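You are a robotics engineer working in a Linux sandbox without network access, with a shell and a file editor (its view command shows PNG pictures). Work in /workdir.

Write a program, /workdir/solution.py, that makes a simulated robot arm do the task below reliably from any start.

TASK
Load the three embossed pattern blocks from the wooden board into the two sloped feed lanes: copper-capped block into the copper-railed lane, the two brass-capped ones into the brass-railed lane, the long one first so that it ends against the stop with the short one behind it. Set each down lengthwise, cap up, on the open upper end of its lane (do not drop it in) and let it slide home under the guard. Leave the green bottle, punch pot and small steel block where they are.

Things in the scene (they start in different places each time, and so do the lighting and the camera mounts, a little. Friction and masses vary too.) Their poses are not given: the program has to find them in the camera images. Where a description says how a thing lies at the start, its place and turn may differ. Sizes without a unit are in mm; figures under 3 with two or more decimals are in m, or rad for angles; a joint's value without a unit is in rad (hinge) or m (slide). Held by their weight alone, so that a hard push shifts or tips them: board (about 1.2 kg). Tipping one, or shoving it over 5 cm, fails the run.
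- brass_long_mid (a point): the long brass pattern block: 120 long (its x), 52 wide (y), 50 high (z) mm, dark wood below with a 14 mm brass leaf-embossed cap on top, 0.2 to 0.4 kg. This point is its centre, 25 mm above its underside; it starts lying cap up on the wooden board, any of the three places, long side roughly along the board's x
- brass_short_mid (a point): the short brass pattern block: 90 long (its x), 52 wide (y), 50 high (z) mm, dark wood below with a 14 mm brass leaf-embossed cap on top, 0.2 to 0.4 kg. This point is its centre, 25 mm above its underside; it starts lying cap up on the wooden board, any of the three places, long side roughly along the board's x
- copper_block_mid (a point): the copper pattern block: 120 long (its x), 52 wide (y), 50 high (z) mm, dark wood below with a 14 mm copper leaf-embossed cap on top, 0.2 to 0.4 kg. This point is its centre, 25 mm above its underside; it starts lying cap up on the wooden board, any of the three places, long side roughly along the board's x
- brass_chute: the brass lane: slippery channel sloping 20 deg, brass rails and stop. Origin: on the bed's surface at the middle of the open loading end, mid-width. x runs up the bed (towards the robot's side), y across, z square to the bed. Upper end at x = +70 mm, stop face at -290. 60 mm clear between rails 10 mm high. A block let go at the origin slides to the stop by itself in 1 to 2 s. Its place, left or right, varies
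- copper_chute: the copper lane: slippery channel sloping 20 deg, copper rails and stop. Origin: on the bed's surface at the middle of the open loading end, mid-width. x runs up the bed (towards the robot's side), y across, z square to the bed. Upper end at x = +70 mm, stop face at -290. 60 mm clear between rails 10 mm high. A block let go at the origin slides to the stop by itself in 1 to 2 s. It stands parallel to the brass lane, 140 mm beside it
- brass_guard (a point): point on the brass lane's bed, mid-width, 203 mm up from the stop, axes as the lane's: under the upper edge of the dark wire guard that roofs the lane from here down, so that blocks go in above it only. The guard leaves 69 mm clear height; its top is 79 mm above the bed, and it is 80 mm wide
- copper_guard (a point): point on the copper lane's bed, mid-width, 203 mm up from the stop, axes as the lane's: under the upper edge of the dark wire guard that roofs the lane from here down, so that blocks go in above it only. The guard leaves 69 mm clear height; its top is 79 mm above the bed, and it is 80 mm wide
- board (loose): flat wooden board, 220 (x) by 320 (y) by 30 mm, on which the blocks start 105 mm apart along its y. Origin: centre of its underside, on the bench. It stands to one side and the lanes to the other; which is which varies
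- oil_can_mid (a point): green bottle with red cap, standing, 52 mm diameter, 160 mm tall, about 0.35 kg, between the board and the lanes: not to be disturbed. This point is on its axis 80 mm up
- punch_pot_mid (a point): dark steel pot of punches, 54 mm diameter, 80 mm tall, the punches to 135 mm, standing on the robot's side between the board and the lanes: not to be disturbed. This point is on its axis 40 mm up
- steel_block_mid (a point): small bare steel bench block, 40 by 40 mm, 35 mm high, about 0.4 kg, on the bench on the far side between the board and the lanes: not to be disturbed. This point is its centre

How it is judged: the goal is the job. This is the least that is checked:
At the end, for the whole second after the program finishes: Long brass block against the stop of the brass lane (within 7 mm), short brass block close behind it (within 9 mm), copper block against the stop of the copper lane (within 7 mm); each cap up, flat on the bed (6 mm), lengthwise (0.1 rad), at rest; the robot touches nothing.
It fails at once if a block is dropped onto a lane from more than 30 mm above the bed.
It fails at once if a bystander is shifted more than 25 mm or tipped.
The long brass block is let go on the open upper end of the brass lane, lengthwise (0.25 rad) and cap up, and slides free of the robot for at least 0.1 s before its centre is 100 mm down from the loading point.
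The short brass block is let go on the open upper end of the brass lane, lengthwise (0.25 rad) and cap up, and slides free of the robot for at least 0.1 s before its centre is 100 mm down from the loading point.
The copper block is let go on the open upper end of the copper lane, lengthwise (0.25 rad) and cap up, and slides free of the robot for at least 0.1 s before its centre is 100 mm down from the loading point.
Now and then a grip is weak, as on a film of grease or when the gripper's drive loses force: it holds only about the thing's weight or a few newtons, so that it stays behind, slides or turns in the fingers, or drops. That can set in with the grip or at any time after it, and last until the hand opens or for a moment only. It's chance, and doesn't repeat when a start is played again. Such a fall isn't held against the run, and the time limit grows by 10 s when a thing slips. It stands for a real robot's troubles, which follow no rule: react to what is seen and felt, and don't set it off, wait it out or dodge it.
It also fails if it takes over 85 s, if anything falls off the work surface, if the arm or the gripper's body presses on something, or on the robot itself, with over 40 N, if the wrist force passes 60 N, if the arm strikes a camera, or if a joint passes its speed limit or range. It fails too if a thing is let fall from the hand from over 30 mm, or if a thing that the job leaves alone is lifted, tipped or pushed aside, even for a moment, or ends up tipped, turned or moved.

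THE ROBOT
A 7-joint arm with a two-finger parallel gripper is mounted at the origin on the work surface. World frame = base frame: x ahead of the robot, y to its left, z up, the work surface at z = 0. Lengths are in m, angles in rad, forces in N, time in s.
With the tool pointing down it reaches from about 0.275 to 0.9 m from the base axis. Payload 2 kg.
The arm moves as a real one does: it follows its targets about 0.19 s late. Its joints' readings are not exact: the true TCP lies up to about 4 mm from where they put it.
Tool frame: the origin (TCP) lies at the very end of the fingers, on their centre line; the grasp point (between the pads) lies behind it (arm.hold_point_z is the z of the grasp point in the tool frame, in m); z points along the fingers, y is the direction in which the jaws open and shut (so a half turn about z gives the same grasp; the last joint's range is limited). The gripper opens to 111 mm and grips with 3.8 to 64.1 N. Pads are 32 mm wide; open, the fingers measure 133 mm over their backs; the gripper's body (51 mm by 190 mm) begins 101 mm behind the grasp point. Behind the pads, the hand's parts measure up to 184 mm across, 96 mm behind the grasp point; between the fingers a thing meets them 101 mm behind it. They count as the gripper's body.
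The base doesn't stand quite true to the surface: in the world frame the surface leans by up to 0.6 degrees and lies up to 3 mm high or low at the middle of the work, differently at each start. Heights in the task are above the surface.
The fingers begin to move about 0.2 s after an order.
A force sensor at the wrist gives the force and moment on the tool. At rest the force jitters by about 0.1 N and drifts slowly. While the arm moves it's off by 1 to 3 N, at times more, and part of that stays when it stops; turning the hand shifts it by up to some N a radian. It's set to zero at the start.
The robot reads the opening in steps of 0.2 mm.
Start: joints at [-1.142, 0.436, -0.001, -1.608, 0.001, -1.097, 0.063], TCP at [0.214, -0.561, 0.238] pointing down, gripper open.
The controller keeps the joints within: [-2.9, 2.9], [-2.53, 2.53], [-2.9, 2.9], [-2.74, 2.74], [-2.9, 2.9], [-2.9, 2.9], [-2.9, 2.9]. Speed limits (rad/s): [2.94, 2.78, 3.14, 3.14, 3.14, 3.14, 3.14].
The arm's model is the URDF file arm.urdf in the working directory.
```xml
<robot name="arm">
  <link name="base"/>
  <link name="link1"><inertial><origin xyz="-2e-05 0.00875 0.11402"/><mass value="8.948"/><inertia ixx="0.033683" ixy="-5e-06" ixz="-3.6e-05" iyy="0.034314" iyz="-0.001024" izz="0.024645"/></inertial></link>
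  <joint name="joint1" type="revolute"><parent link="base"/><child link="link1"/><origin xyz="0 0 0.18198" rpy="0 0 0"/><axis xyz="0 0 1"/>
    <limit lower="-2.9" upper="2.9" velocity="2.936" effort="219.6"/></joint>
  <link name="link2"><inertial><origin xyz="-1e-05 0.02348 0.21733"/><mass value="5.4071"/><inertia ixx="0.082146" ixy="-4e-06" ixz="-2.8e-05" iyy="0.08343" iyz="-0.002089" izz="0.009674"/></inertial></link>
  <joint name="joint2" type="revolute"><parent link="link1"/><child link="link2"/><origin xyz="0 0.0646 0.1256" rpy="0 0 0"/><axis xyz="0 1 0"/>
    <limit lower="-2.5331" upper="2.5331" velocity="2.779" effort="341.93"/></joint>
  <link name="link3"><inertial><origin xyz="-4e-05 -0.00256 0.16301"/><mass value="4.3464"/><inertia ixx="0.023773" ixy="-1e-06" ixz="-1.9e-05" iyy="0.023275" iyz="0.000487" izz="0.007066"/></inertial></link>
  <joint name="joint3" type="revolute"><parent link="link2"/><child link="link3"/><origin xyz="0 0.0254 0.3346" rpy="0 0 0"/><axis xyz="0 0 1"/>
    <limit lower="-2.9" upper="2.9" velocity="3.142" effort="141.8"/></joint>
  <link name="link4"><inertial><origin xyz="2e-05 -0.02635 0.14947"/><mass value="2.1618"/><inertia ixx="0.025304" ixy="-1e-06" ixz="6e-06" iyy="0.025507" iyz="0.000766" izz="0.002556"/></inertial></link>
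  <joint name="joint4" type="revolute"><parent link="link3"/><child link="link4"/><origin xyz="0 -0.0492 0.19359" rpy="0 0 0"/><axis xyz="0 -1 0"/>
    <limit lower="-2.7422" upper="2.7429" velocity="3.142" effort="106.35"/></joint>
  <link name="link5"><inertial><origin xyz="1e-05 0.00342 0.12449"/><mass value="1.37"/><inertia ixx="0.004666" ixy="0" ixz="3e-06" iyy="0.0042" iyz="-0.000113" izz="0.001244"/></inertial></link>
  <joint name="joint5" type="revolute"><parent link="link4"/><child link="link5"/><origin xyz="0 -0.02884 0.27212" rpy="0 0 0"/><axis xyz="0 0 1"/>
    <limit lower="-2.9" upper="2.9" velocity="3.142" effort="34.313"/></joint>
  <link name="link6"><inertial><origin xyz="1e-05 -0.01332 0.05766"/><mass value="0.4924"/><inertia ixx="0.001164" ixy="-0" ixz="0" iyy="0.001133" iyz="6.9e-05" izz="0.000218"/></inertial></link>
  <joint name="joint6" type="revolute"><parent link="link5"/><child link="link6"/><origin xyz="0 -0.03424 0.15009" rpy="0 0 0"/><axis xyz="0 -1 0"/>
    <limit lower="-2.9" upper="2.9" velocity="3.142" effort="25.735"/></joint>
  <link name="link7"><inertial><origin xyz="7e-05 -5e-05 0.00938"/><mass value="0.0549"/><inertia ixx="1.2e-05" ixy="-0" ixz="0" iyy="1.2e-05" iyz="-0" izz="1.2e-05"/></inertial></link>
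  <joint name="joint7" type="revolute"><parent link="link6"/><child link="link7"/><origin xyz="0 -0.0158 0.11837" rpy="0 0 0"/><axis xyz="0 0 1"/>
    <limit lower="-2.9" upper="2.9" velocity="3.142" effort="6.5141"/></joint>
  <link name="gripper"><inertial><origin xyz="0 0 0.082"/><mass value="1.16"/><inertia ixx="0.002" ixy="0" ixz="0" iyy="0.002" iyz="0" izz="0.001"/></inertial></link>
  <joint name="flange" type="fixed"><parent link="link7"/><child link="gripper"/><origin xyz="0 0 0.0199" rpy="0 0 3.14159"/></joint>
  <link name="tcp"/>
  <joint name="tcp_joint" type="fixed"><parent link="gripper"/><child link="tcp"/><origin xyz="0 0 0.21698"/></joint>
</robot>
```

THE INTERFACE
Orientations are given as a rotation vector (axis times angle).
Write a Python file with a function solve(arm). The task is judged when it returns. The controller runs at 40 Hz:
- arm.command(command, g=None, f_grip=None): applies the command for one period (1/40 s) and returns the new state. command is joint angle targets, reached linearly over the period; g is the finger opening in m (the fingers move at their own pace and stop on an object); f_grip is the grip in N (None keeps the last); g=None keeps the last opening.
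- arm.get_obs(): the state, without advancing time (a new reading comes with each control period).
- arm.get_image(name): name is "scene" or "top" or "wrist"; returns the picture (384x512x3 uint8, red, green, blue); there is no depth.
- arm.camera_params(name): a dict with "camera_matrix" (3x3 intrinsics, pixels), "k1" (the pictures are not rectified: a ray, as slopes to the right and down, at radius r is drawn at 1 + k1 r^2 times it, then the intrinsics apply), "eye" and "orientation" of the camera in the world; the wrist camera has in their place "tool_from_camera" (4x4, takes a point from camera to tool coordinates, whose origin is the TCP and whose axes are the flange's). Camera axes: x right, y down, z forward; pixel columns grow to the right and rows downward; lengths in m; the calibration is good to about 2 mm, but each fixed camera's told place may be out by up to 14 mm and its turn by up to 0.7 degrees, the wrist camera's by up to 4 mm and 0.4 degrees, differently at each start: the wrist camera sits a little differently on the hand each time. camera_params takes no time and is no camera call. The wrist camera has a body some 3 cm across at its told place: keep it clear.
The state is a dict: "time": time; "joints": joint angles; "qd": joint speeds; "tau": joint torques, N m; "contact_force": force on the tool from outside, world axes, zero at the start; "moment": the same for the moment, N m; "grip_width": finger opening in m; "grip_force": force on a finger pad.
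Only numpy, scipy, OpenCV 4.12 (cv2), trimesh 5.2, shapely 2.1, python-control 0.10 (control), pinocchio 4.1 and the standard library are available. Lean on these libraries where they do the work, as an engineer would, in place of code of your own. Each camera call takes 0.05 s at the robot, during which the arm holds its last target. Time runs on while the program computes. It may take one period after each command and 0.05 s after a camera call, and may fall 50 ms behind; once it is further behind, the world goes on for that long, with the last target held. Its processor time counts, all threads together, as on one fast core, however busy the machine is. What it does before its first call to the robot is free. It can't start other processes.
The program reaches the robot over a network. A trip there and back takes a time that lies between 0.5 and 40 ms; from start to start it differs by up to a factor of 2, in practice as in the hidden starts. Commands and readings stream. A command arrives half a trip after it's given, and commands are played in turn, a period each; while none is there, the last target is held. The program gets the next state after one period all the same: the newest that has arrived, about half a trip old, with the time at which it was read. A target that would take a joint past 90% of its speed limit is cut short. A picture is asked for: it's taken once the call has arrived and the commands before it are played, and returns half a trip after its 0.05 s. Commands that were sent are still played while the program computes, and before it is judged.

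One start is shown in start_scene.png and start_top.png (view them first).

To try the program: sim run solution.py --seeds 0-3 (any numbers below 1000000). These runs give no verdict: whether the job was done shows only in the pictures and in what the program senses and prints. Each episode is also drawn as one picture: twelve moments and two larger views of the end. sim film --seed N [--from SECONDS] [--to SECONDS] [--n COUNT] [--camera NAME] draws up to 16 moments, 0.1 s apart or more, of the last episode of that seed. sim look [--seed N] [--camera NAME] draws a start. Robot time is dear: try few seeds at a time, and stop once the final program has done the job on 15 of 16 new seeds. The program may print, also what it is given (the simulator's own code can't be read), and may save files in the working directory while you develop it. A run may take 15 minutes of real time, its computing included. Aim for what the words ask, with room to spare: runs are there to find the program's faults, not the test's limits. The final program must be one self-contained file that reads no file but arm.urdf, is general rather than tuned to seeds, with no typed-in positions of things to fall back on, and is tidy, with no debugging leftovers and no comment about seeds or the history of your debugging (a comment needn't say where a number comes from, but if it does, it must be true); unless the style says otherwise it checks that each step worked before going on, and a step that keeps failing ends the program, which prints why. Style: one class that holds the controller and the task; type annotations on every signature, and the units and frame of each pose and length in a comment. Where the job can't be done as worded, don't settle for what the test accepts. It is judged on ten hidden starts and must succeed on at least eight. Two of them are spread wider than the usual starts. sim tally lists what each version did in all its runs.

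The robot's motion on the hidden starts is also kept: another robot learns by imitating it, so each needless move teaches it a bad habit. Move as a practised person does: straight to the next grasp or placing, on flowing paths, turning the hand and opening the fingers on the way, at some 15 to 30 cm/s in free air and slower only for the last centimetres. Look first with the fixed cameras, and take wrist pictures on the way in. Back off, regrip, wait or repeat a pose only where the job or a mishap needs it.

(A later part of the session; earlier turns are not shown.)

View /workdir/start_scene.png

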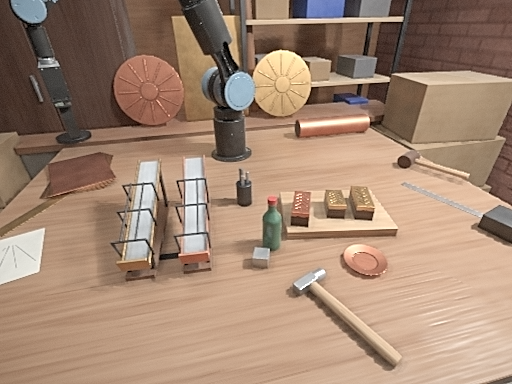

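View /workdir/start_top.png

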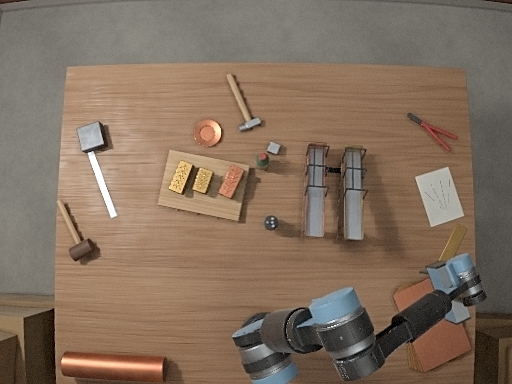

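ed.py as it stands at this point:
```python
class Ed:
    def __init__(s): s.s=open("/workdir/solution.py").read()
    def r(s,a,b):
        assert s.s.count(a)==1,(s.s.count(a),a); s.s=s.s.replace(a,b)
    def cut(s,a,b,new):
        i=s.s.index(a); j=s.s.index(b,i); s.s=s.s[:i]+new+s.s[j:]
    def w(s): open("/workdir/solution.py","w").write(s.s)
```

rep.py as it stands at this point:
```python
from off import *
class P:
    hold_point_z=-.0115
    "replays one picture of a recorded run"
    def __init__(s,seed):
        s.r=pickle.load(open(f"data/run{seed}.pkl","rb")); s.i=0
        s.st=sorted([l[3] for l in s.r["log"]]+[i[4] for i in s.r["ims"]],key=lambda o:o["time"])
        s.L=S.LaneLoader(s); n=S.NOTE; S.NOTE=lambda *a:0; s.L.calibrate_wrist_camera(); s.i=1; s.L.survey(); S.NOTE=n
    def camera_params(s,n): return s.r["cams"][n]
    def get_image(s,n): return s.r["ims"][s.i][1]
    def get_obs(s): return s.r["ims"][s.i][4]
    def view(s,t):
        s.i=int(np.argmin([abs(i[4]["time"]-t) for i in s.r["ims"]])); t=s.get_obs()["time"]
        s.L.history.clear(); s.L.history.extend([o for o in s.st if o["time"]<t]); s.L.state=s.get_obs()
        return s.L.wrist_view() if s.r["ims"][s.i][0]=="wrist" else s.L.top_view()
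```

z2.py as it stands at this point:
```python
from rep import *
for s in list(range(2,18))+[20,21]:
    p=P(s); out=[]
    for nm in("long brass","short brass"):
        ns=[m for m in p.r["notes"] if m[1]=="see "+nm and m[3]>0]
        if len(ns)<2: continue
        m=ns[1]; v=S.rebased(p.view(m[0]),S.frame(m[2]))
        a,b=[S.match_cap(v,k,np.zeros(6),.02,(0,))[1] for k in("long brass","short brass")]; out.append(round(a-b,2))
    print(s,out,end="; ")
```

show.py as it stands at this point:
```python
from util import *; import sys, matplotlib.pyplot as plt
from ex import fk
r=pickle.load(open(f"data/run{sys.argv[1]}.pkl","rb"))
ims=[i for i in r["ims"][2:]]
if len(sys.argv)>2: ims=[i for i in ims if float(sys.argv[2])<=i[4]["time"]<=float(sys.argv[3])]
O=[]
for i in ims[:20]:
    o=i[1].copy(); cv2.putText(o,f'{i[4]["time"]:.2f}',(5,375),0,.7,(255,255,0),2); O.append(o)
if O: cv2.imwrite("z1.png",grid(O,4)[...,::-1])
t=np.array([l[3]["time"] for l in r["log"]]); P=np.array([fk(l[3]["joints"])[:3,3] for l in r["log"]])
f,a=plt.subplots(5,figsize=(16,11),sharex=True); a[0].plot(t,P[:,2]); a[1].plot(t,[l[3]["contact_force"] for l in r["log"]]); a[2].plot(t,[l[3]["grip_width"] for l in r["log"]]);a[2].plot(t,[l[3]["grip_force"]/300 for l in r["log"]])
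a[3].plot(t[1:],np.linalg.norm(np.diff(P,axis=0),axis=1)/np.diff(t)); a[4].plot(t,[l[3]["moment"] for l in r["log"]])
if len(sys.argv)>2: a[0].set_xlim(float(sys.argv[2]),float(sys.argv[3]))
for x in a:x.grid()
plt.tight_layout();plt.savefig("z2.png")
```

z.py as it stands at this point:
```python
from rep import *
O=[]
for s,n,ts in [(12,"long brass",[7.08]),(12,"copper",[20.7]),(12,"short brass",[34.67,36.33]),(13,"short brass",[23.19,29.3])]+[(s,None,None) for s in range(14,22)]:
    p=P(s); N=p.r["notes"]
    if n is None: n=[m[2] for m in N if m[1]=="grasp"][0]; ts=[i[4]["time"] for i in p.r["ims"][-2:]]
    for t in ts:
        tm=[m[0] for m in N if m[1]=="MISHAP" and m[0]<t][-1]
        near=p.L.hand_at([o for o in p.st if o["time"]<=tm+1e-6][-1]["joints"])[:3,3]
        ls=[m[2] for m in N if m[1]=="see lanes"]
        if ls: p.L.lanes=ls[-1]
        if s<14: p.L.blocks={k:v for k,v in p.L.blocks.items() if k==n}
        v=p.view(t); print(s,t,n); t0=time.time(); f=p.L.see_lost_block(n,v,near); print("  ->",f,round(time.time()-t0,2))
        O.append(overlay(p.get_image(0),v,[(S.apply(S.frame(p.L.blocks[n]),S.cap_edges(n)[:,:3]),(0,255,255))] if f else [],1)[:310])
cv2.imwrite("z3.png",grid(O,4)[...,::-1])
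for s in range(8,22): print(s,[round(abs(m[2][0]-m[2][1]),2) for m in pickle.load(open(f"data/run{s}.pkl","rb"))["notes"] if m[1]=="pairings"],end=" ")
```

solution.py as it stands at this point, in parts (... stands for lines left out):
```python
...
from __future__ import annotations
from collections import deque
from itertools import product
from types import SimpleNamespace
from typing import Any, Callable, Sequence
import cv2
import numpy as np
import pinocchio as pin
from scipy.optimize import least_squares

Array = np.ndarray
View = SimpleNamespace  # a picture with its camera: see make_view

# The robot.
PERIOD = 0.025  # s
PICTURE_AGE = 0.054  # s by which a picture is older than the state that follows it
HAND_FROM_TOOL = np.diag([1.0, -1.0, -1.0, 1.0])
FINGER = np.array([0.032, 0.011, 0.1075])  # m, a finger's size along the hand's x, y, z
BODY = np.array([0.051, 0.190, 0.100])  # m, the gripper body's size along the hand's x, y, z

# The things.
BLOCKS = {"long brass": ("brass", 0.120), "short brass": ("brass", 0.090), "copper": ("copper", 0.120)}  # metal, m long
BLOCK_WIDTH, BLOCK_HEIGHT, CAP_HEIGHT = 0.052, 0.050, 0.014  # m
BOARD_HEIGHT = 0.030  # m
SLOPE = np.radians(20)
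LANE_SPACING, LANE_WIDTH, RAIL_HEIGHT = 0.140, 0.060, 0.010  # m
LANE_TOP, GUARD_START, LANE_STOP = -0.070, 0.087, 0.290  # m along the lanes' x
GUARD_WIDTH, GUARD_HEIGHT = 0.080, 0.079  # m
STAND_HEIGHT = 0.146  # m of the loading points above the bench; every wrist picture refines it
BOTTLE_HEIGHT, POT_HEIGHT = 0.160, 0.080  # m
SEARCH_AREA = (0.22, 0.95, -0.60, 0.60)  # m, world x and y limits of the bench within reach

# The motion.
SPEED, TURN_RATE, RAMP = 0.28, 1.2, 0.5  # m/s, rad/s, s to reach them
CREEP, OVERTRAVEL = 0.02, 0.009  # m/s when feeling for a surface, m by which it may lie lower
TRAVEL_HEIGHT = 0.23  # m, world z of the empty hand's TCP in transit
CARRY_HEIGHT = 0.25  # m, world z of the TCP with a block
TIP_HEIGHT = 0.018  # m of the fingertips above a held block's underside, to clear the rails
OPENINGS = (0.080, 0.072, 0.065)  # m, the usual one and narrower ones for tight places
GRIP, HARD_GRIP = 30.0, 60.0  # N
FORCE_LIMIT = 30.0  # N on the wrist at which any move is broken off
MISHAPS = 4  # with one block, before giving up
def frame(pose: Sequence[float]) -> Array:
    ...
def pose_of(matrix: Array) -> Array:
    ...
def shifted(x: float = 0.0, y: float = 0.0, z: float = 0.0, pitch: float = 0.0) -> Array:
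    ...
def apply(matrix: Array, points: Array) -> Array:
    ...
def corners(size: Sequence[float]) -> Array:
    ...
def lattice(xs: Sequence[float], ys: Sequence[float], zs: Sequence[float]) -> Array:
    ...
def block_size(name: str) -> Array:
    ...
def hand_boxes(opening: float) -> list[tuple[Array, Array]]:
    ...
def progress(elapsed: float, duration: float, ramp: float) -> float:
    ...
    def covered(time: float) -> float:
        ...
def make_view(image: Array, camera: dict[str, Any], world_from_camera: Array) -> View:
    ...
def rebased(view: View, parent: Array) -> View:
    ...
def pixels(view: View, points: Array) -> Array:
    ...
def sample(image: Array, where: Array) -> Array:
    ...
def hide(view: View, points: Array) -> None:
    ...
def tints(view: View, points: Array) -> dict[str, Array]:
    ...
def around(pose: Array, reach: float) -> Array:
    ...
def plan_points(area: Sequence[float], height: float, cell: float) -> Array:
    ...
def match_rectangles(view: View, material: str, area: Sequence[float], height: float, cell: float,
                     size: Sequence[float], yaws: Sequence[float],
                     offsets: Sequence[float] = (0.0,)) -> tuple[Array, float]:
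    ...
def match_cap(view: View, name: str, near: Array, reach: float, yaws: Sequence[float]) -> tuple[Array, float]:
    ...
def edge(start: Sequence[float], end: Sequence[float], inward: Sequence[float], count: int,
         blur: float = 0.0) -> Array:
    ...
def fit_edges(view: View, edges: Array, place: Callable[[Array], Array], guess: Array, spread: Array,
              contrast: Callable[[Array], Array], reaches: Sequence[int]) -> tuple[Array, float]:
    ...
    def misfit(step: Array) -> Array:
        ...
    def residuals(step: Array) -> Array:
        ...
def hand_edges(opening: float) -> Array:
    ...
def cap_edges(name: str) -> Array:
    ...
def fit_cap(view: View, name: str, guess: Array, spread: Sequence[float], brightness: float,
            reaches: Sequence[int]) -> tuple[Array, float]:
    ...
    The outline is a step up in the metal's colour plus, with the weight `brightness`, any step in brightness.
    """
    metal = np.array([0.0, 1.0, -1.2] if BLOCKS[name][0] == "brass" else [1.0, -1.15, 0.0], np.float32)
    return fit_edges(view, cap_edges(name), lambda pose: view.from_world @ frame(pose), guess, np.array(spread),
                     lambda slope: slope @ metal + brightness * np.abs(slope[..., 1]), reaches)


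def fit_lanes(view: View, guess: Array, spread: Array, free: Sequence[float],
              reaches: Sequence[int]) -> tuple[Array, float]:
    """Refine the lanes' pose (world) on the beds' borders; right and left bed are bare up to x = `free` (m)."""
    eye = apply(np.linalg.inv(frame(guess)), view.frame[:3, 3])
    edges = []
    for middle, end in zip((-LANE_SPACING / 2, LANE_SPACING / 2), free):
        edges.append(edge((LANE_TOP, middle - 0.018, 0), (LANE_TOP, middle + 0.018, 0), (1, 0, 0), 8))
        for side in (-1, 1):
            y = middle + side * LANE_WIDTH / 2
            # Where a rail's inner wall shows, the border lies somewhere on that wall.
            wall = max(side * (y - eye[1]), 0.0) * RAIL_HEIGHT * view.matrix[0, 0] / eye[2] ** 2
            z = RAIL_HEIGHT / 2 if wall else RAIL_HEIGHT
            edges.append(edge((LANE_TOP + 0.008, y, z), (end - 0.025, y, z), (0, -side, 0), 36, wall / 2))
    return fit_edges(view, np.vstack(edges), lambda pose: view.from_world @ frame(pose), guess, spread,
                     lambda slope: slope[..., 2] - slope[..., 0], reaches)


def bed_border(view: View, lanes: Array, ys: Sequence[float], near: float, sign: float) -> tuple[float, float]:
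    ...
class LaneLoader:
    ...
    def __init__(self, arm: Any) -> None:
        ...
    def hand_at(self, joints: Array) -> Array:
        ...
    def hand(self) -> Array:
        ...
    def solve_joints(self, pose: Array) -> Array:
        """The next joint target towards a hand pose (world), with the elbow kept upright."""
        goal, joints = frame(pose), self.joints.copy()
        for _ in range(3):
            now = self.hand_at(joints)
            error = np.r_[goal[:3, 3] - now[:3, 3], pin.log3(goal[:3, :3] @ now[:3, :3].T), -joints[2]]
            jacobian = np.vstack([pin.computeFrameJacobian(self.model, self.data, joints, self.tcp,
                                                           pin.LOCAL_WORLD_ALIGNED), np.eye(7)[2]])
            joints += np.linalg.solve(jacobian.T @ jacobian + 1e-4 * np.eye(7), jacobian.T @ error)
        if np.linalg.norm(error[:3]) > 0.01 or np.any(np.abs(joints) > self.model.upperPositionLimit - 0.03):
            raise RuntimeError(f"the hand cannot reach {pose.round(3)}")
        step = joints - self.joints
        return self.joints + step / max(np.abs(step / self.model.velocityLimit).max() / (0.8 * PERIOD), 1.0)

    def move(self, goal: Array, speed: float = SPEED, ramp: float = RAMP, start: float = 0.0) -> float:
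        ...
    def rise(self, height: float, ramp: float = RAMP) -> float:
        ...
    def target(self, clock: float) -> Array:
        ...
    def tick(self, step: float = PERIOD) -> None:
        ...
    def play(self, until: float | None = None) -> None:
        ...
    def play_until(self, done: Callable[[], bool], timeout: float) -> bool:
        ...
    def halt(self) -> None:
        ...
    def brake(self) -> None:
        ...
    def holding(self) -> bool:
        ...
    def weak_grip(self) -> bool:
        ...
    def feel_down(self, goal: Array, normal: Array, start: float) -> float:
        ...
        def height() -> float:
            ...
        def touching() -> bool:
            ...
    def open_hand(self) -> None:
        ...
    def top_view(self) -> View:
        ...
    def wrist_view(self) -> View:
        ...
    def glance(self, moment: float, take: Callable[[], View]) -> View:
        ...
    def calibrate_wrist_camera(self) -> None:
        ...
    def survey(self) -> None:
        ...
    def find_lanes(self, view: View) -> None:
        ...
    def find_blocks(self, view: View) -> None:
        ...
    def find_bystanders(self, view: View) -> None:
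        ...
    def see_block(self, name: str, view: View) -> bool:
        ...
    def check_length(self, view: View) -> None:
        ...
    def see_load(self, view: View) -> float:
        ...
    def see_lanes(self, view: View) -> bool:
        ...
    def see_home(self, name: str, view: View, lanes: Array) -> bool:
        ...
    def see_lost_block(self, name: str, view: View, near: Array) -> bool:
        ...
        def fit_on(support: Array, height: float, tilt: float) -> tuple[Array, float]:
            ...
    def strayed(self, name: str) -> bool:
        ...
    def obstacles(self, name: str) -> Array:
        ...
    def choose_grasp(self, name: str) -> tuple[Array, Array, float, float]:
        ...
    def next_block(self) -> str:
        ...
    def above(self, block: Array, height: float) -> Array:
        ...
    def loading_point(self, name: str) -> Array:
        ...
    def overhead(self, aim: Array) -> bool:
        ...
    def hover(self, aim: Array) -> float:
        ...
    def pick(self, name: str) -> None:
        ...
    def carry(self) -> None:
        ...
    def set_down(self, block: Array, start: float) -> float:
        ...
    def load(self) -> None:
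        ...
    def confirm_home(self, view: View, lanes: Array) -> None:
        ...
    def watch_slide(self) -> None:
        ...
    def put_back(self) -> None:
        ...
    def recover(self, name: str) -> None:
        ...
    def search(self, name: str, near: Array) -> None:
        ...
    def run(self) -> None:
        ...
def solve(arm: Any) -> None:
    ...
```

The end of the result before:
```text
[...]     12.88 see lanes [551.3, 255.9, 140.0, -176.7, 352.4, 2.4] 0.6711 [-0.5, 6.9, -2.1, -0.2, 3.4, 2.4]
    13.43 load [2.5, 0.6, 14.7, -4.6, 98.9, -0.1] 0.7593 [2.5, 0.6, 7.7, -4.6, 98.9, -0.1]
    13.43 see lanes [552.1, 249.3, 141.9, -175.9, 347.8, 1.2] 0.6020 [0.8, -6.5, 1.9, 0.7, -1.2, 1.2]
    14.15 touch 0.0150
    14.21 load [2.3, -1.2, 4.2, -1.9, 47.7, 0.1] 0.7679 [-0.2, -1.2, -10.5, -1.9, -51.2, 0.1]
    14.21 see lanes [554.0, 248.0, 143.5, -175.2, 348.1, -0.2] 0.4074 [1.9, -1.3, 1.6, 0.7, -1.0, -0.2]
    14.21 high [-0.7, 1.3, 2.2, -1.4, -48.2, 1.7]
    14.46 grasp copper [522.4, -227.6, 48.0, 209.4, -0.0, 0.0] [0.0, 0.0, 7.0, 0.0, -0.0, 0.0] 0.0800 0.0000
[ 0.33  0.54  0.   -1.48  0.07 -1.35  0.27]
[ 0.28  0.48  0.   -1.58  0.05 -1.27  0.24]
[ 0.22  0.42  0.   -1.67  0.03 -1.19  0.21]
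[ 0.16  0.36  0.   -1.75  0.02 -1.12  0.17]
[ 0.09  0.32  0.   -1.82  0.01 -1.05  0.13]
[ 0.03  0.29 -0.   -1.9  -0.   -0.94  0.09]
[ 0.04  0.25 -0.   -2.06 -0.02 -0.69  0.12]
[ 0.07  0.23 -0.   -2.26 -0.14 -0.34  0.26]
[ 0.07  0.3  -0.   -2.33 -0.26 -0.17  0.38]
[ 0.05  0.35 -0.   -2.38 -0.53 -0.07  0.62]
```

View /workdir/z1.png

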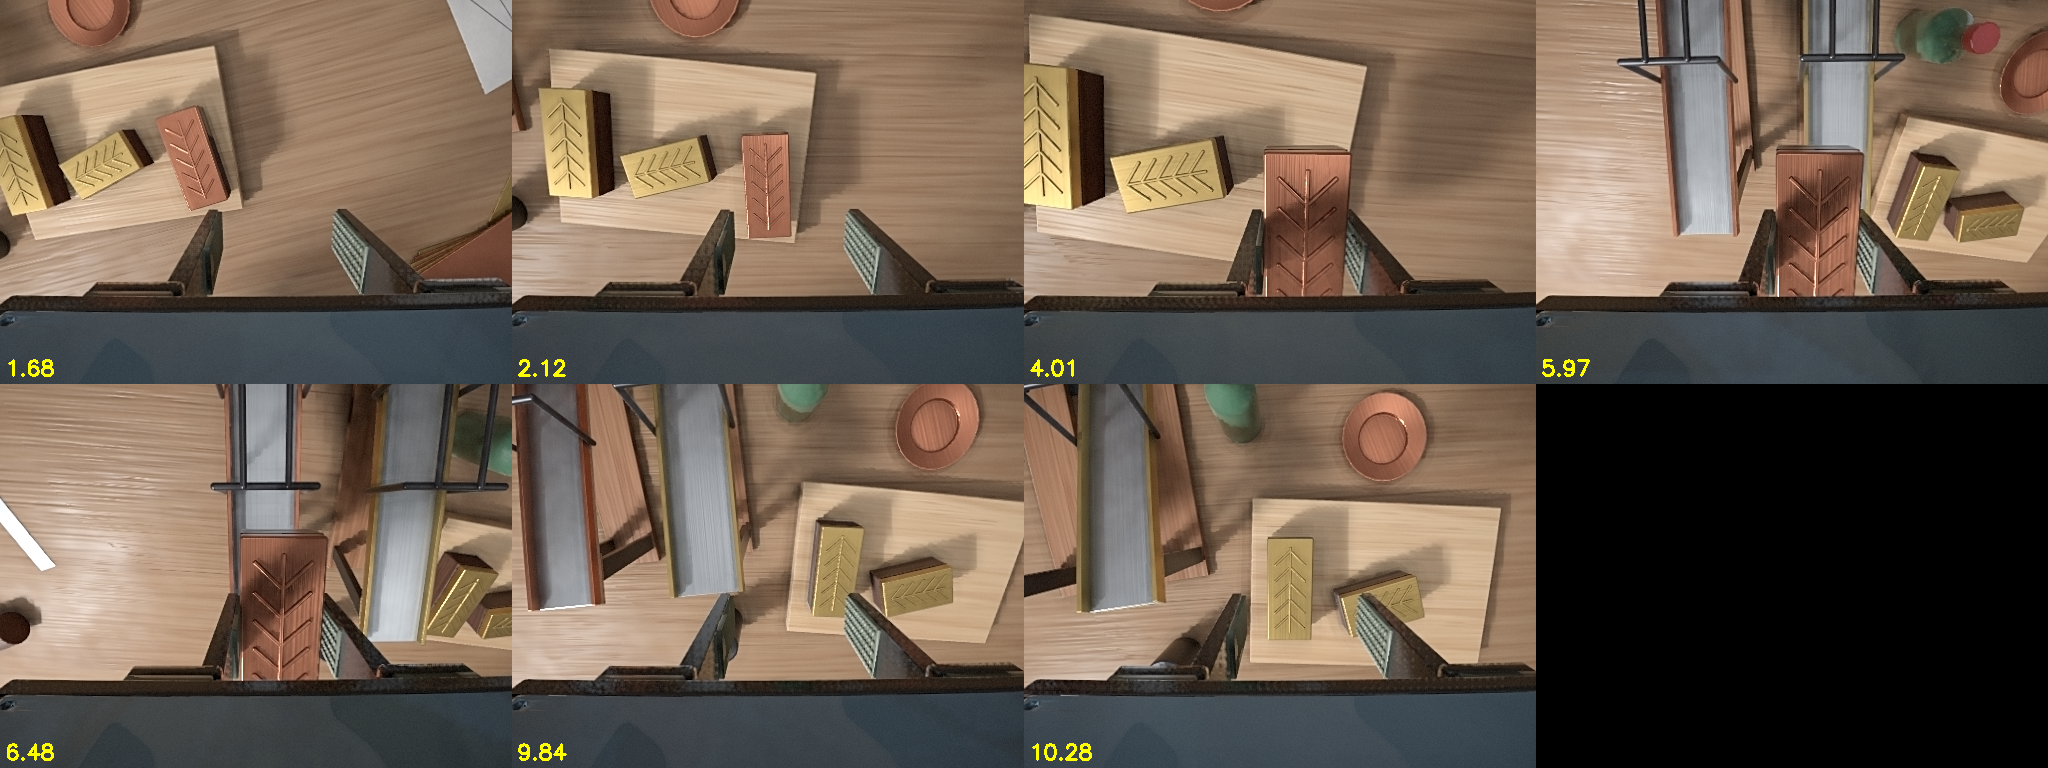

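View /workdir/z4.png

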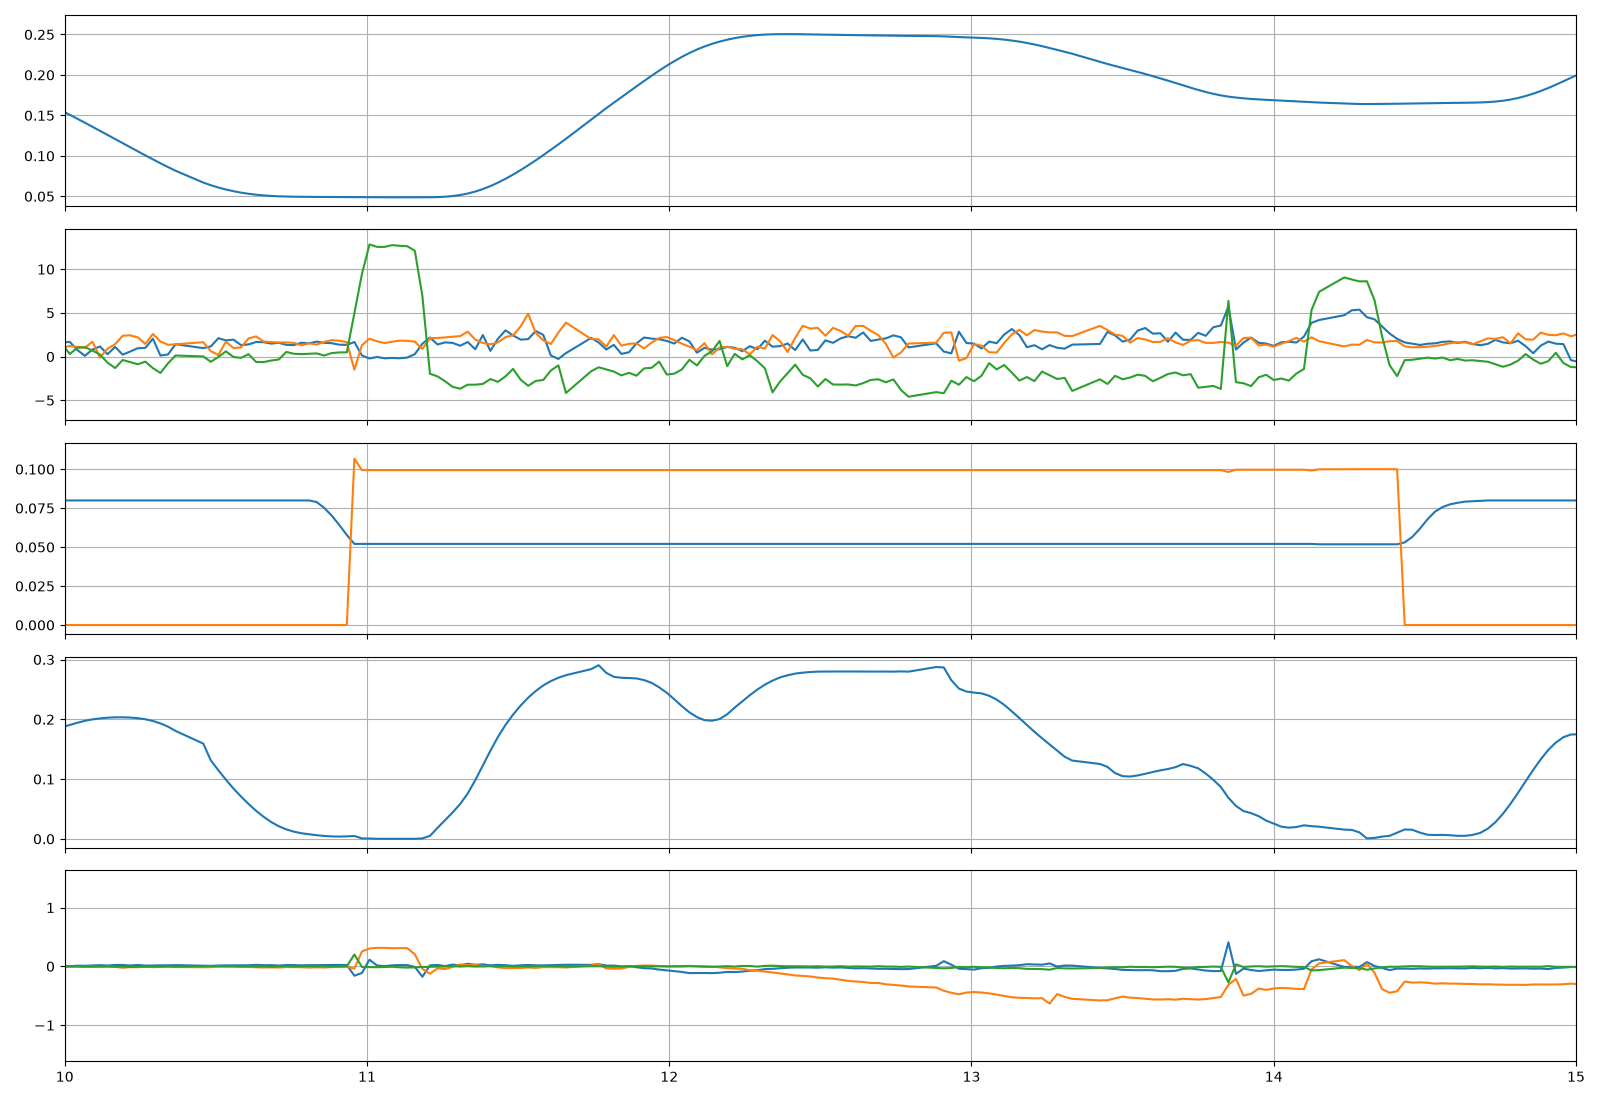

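```bash
cd /workdir; python3 - <<'E'
from ed import *; e=Ed()
e.cut('''        """The next joint target towards''','''        if np.linalg.norm(error[:3])''','''        """The next joint target towards a hand pose (world).

        The spare joint keeps the elbow upright, the wrist from flipping and the step small.
        """
        goal, joints = frame(pose), self.joints.copy()
        posture, inertia = np.array([0.0, 0.0, 1.0, 0.0, 0.4, 0.0, 0.0]), 4.0
        weights = posture + inertia
        for _ in range(3):
            now = self.hand_at(joints)
            error = np.r_[goal[:3, 3] - now[:3, 3], pin.log3(goal[:3, :3] @ now[:3, :3].T)]
            jacobian = pin.computeFrameJacobian(self.model, self.data, joints, self.tcp, pin.LOCAL_WORLD_ALIGNED)
            wish = inertia * self.joints / weights - joints
            gram = jacobian / weights @ jacobian.T + 1e-6 * np.eye(6)
            joints += wish + jacobian.T @ np.linalg.solve(gram, error - jacobian @ wish) / weights
''')
e.w()
E
cat > z2.py <<'E'
from rep import *
import glob
# kinematic sweep
class K(A):
    def command(s,q,g=None,f_grip=None): s.Q.append(q.copy()); return dict(s.d["obs"],joints=q)
rng=np.random.default_rng(0); W=[]
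for i in range(150):
    a=K(L(0)); a.Q=[]; r=S.LaneLoader(a); sg=rng.choice([-1,1])
    p=np.array([rng.uniform(.33,.78),sg*rng.uniform(0,.45),.05,rng.uniform(-1.9,1.9),rng.choice([0,0,-.35,.35,-.17]),0])
    l=np.array([rng.uniform(.32,.6),-sg*rng.uniform(.05,.45),.165,rng.uniform(-.35,.35),.35+p[4],0])
    w=np.hypot(*(S.frame(p)@[0,0,.355,1])[:2])
    if not .33<w<.85: continue
    try:
        r.move(p,speed=.2,start=r.hover(p)); r.play(); r.move(l,start=r.move(l+[0,0,.09,0,0,0],start=r.rise(.25))); r.play()
        err=np.abs(r.hand()-l).max(); Q=np.array(a.Q); W.append((np.abs(np.diff(Q,axis=0)).max()*40,np.abs(np.diff(Q[:8]-a.d["obs"]["joints"],axis=0)).max()*40,abs(Q[:,2]).max(),abs(Q[:,3]).max(),abs(Q[:,4]).max(),abs(Q[:,6]).max(),err*1000))
    except RuntimeError as x: print(p.round(2),l.round(2),w,x,r.joints.round(2))
print(len(W),np.percentile(W,[50,90,100],axis=0).round(2))
H=[]
for s in [8,9,10,11]+list(range(100,108)):
    H+=[m[2]-[0,0,.007,0,0,0] for m in pickle.load(open(f"data/run{s}.pkl","rb"))["notes"] if m[1]=="load"]
H=np.array(H)*1000; print(len(H),np.percentile(H,[0,3,50,97,100],axis=0).round(1))
p=P(100); O=[]
for m in [m for m in p.r["notes"] if m[1]=="load" and 11<m[0]<15]:
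    v=p.view(m[0]); O.append(overlay(p.get_image(0),v,[(S.apply(v.hand@S.frame(m[2]),S.cap_edges("short brass")[:,:3]),(0,255,255))],4)[140*4:310*4,220*4:350*4])
cv2.imwrite("z3.png",grid(O,4)[...,::-1])
E
python3 z2.py
```

View /workdir/z3.png

```text
145 [[0.87 0.17 0.08 2.   0.2  1.15 0.  ]
 [1.47 0.24 0.16 2.29 0.4  2.17 0.  ]
 [2.23 0.31 0.45 2.46 0.64 2.64 0.  ]]
103 [[ -2.7  -1.2  -8.2  -8.1 -61.   -0.1]
 [ -2.5  -1.2  -6.7  -7.6 -30.5  -0.1]
 [  1.   -0.8  -2.7  -2.3   7.3   0.1]
 [  4.8   0.6   4.6   1.4  42.1   0.1]
 [  9.4   0.7   7.7   2.7  98.9   0.1]]
```

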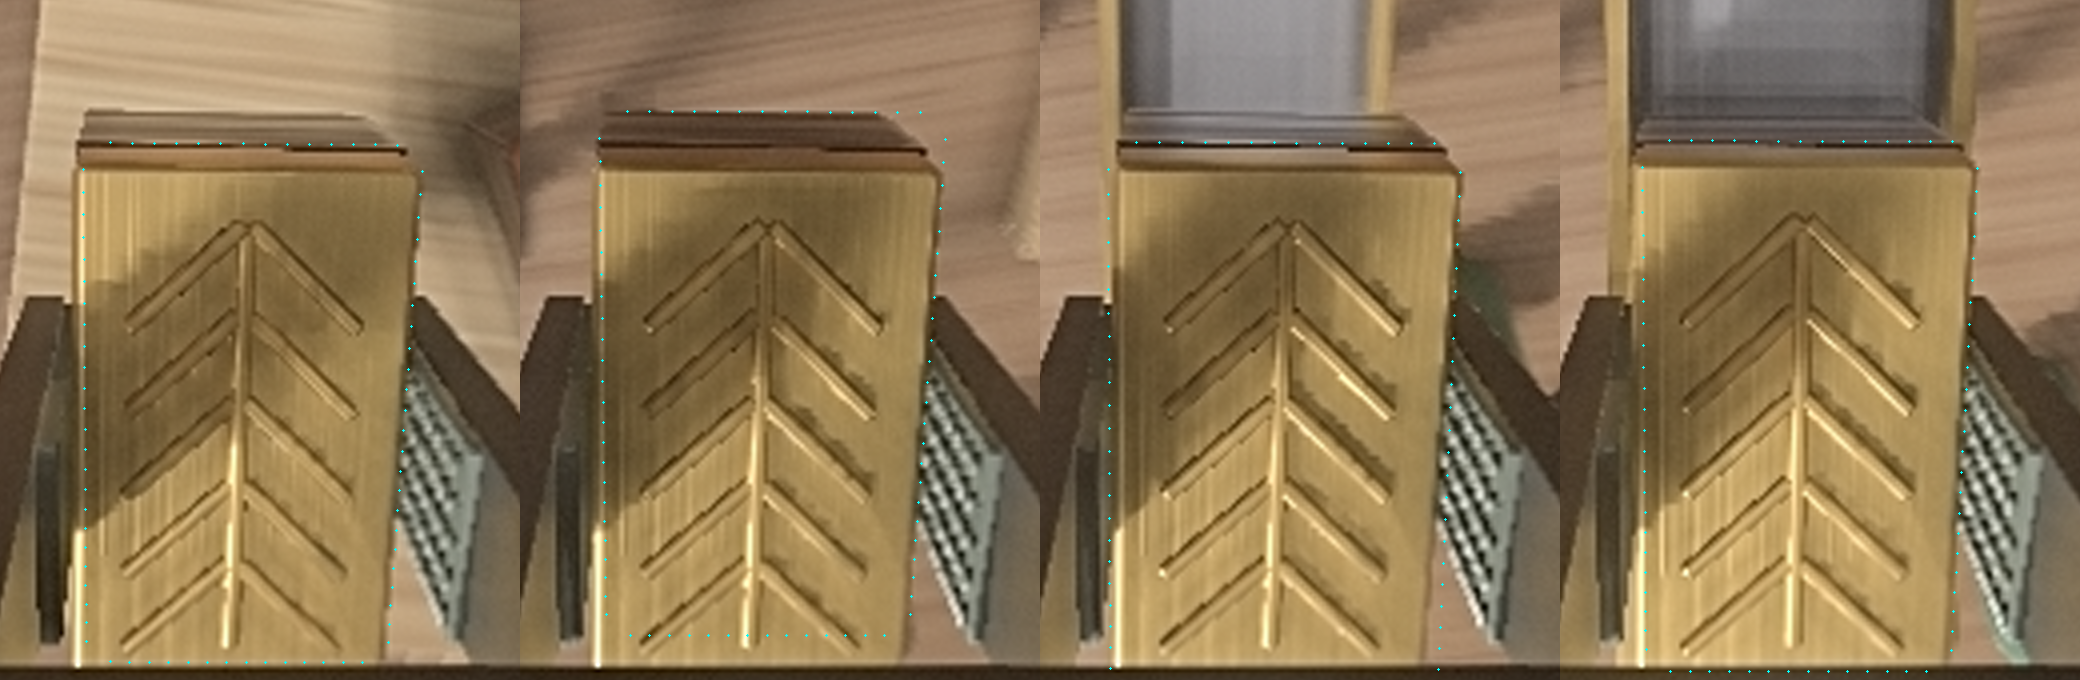

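```bash
cd /workdir; cat > z2.py <<'E'
from rep import *
def relief(im):
    g=cv2.cvtColor(im.astype(np.float32),cv2.COLOR_RGB2GRAY); return g
for s in [8,9,10,11]+list(range(100,108)):
    p=P(s); N=p.r["notes"]; ls=[m for m in N if m[1]=="see lanes"]; out=[]
    t=np.array([o["time"] for o in p.st]); X=np.array([p.L.hand_at(o["joints"])[:3,3] for o in p.st])
    for a,b in zip(ls,ls[1:]):
        if not .4<b[0]-a[0]<.7: continue
        i=int(np.argmin([abs(i[4]["time"]-a[0]) for i in p.r["ims"]])); im=p.r["ims"][i]; t1=im[4]["time"]
        v=lambda tt:(np.interp(tt-.03,t,X[:,1])-np.interp(tt-.08,t,X[:,1]))/.05
        k=im[2]; out.append((round(im[4]["time"]-im[3]["time"],3),round(im[3]["time"]-p.r["log"][k-2][3]["time"],3),round(p.r["log"][k][3]["time"]-t1,3),round((a[2][1]-b[2][1])/(v(t1)-v(b[0]-.025))*1000),round(v(b[0]-.025),3)))
    print(s,round(p.r["ims"][0][4]["time"],3),[tuple(map(float,o)) for o in out])
    ld=[m for m in N if m[1]=="load"]; ref=None; fl=[]
    for m in ld:
        p.view(m[0]); g=cv2.cvtColor(p.get_image(0),cv2.COLOR_RGB2GRAY)
        g=cv2.createCLAHE(3,(16,12)).apply(g) if 0 else g
        if any(x[1]=="gripped" and 0<m[0]-x[0]<1 for x in N): ref=g; continue
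        pts=np.mgrid[270:305:10,200:285:12].reshape(2,-1).T.astype(np.float32)
        row=[]
        for f in (lambda g:g, lambda g:np.clip(128+3*(g.astype(np.float32)-cv2.GaussianBlur(g.astype(np.float32),(0,0),3)),0,255).astype(np.uint8), lambda g:np.clip(6*cv2.GaussianBlur(abs(cv2.Laplacian(g,cv2.CV_32F)),(0,0),1.5),0,255).astype(np.uint8)):
            q,st,_=cv2.calcOpticalFlowPyrLK(f(ref),f(g),pts,None,winSize=(25,25),maxLevel=0); row.append(round(float(np.median(np.linalg.norm(q-pts,axis=1))),1))
        fl.append(row)
    print("     ",fl)
E
python3 z2.py
```

```text
8 0.058 [(0.067, 0.025, 0.025, 15.0, 0.02), (0.067, 0.025, 0.025, 12.0, 0.04), (0.058, 0.025, 0.025, 4.0, 0.034)]
      [[0.4, 0.2, 0.5], [0.6, 0.2, 0.6], [0.2, 0.2, 0.5], [0.4, 0.3, 0.4], [0.3, 0.1, 0.4], [0.3, 0.2, 0.4]]
9 0.058 [(0.067, 0.025, 0.025, 13.0, -0.074), (0.067, 0.025, 0.025, 12.0, -0.057), (0.067, 0.025, 0.025, 10.0, -0.045)]
      [[0.4, 0.2, 0.7], [0.5, 0.3, 0.9], [0.4, 0.3, 0.5], [0.5, 0.5, 0.8], [0.5, 0.4, 0.5], [0.4, 0.5, 0.7]]
10 0.058 [(0.067, 0.025, 0.025, 5.0, 0.04), (0.058, 0.025, 0.025, -7.0, 0.028), (0.058, 0.025, 0.025, -1.0, 0.042)]
      [[6.6, 0.5, 1.0], [2.4, 0.7, 1.2], [0.5, 0.3, 0.4], [5.3, 0.9, 1.4], [0.8, 0.5, 1.5], [0.9, 0.7, 1.7]]
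11 0.058 [(0.058, 0.025, 0.025, -4.0, 0.043), (0.058, 0.025, 0.025, 12.0, 0.058), (0.058, 0.025, 0.025, 4.0, 0.053)]
      [[2.7, 2.5, 2.3], [2.9, 2.6, 2.7], [0.3, 0.2, 0.4], [0.6, 0.3, 0.6], [0.3, 0.3, 0.3], [0.3, 0.3, 0.5]]
100 0.058 [(0.067, 0.025, 0.025, 30.0, 0.045), (0.067, 0.025, 0.025, 30.0, 0.065), (0.067, 0.025, 0.025, 19.0, 0.06)]
      [[0.9, 0.3, 0.9], [0.7, 0.4, 1.2], [0.3, 0.2, 0.4], [0.4, 0.2, 0.5], [1.5, 0.8, 1.5], [8.1, 0.5, 1.3], [3.6, 0.6, 1.4]]
101 0.058 [(0.058, 0.025, 0.025, -5.0, -0.045), (0.058, 0.025, 0.025, -5.0, -0.034), (0.058, 0.025, 0.025, -6.0, -0.037)]
      [[0.5, 0.3, 0.9], [0.6, 0.4, 0.9], [0.3, 0.2, 0.5], [0.6, 0.3, 0.6], [0.7, 0.5, 0.7], [6.4, 1.4, 6.2]]
102 0.058 [(0.067, 0.025, 0.025, 0.0, 0.058), (0.058, 0.025, 0.025, -2.0, 0.029), (0.067, 0.025, 0.025, 5.0, 0.046)]
      [[0.7, 0.2, 0.7], [1.0, 0.3, 0.7], [0.3, 0.2, 0.6], [0.3, 0.3, 0.7], [0.4, 0.1, 0.4], [0.6, 0.2, 0.5]]
103 0.058 [(0.067, 0.025, 0.025, 8.0, -0.066), (0.058, 0.025, 0.025, -7.0, -0.036), (0.067, 0.025, 0.025, 2.0, -0.05)]
      [[23.1, 0.5, 1.6], [36.3, 0.5, 1.3], [23.4, 0.3, 0.7], [23.4, 0.3, 0.6], [34.5, 2.7, 4.0], [34.7, 2.8, 3.5]]
104 0.058 [(0.067, 0.025, 0.025, 7.0, 0.051), (0.067, 0.025, 0.025, 5.0, 0.053), (0.067, 0.025, 0.025, 5.0, 0.054)]
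      [[1.2, 0.6, 1.6], [2.0, 0.6, 1.4], [0.5, 0.4, 1.1], [1.0, 0.6, 1.1], [0.5, 0.3, 0.7], [0.7, 0.4, 1.2]]
105 0.058 [(0.067, 0.025, 0.025, 14.0, 0.017), (0.067, 0.025, 0.025, 15.0, 0.042), (0.067, 0.025, 0.025, 16.0, 0.047)]
      [[0.2, 0.1, 0.2], [0.4, 0.1, 0.3], [0.5, 0.2, 0.4], [0.5, 0.1, 0.6], [0.4, 0.1, 0.4], [0.6, 0.2, 0.6]]
106 0.058 [(0.067, 0.025, 0.025, 3.0, -0.059), (0.067, 0.025, 0.025, 7.0, -0.047), (0.067, 0.025, 0.025, 7.0, -0.043)]
      [[0.4, 0.3, 1.1], [0.6, 0.4, 1.0], [0.7, 0.6, 0.6], [0.8, 0.8, 0.4], [0.4, 0.3, 0.4], [0.5, 0.5, 0.6]]
107 0.058 [(0.067, 0.025, 0.025, 8.0, 0.069)]
      [[1.2, 0.5, 1.5], [1.8, 0.7, 1.3]]
```

```bash
cd /workdir; python3 - <<'E'
from ed import *; e=Ed()
e.r("PICTURE_AGE = 0.054  # s by which a picture is older","PICTURE_AGE = 0.062  # s by which a picture is typically older")
e.r("0.28, 1.2, 0.5","0.28, 1.1, 0.5")
e.r('''def fit_lanes(''','''def relief(view: View) -> Array:
    """The fine detail in a wrist picture of the cap between the fingers, as a unit vector."""
    points = lattice(np.arange(-0.025, 0.035, 0.0006), np.arange(-0.018, 0.018, 0.0006), [BLOCK_HEIGHT - TIP_HEIGHT])
    patch = sample(view.image, pixels(view, apply(view.from_world @ view.hand, points[:, :, 0])))[..., 0]
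    detail = np.abs(patch - cv2.GaussianBlur(patch, (0, 0), 2))
    detail = cv2.GaussianBlur(detail, (0, 0), 1) - cv2.GaussianBlur(detail, (0, 0), 5)
    return detail.ravel() / (np.linalg.norm(detail) + 1e-9)


def fit_lanes(''')
e.w()
E
cat > z2.py <<'E'
from rep import *
for s in [8,9,10,11,13]+list(range(100,108)):
    p=P(s); N=p.r["notes"]; fl=[]
    for m in [m for m in N if m[1]=="load"]:
        v=p.view(m[0]); g=S.relief(v)
        if any(x[1]=="gripped" and 0<m[0]-x[0]<1 for x in N):
            ref=g; o=[]
            for d in(dict(z=-.003),dict(z=-.006),dict(z=-.015),dict(x=.003),dict(x=.018),dict(pitch=.05),dict(pitch=.12)):
                w=S.View(**vars(v)); w.hand=v.hand@S.shifted(**d); o.append(round(float(S.relief(w)@g),2))
            continue
        fl.append(round(float(g@ref),2))
    print(s,fl,"  shifted:",o)
E
python3 z2.py; python3 show.py 103 22 28; cp z2.png z4.png;
```

View /workdir/z4.png

```text
8 [0.88, 0.86, 0.82, 0.78, 0.91, 0.89]   shifted: [0.66, 0.31, -0.24, 0.09, -0.09, 0.56, -0.08]
9 [0.87, 0.75, 0.91, 0.83, 0.76, 0.7]   shifted: [0.59, 0.23, -0.11, 0.17, 0.68, 0.5, -0.0]
10 [0.64, 0.57, 0.77, 0.48, 0.76, 0.73]   shifted: [0.7, 0.33, -0.23, 0.17, -0.11, 0.57, -0.09]
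11 [0.45, 0.42, 0.85, 0.77, 0.88, 0.84]   shifted: [0.62, 0.19, -0.26, 0.12, -0.08, 0.56, -0.11]
13 [0.87, 0.75, 0.75, 0.82, 0.81, 0.84, -0.0]   shifted: [0.63, 0.18, -0.24, 0.1, -0.08, 0.6, -0.12]
100 [0.74, 0.68, 0.86, 0.78, 0.73, 0.53, 0.46]   shifted: [0.6, 0.19, -0.05, 0.14, 0.46, 0.61, 0.03]
101 [0.79, 0.75, 0.91, 0.84, 0.79, -0.05]   shifted: [0.6, 0.17, -0.06, 0.19, 0.67, 0.63, 0.14]
102 [0.84, 0.8, 0.86, 0.83, 0.86, 0.83]   shifted: [0.73, 0.35, -0.25, 0.12, -0.17, 0.61, -0.07]
103 [0.61, 0.64, 0.67, 0.66, 0.28, 0.28]   shifted: [0.68, 0.33, -0.06, 0.17, -0.04, 0.62, 0.01]
104 [0.69, 0.62, 0.73, 0.65, 0.83, 0.7]   shifted: [0.61, 0.15, -0.37, 0.06, -0.21, 0.51, -0.21]
105 [0.93, 0.88, 0.9, 0.84, 0.9, 0.84]   shifted: [0.64, 0.23, -0.21, 0.13, -0.03, 0.61, -0.09]
106 [0.79, 0.75, 0.78, 0.8, 0.84, 0.79]   shifted: [0.64, 0.23, -0.34, 0.13, -0.14, 0.54, -0.23]
107 [0.69, 0.61]   shifted: [0.71, 0.39, -0.06, 0.31, 0.58, 0.6, 0.21]
```

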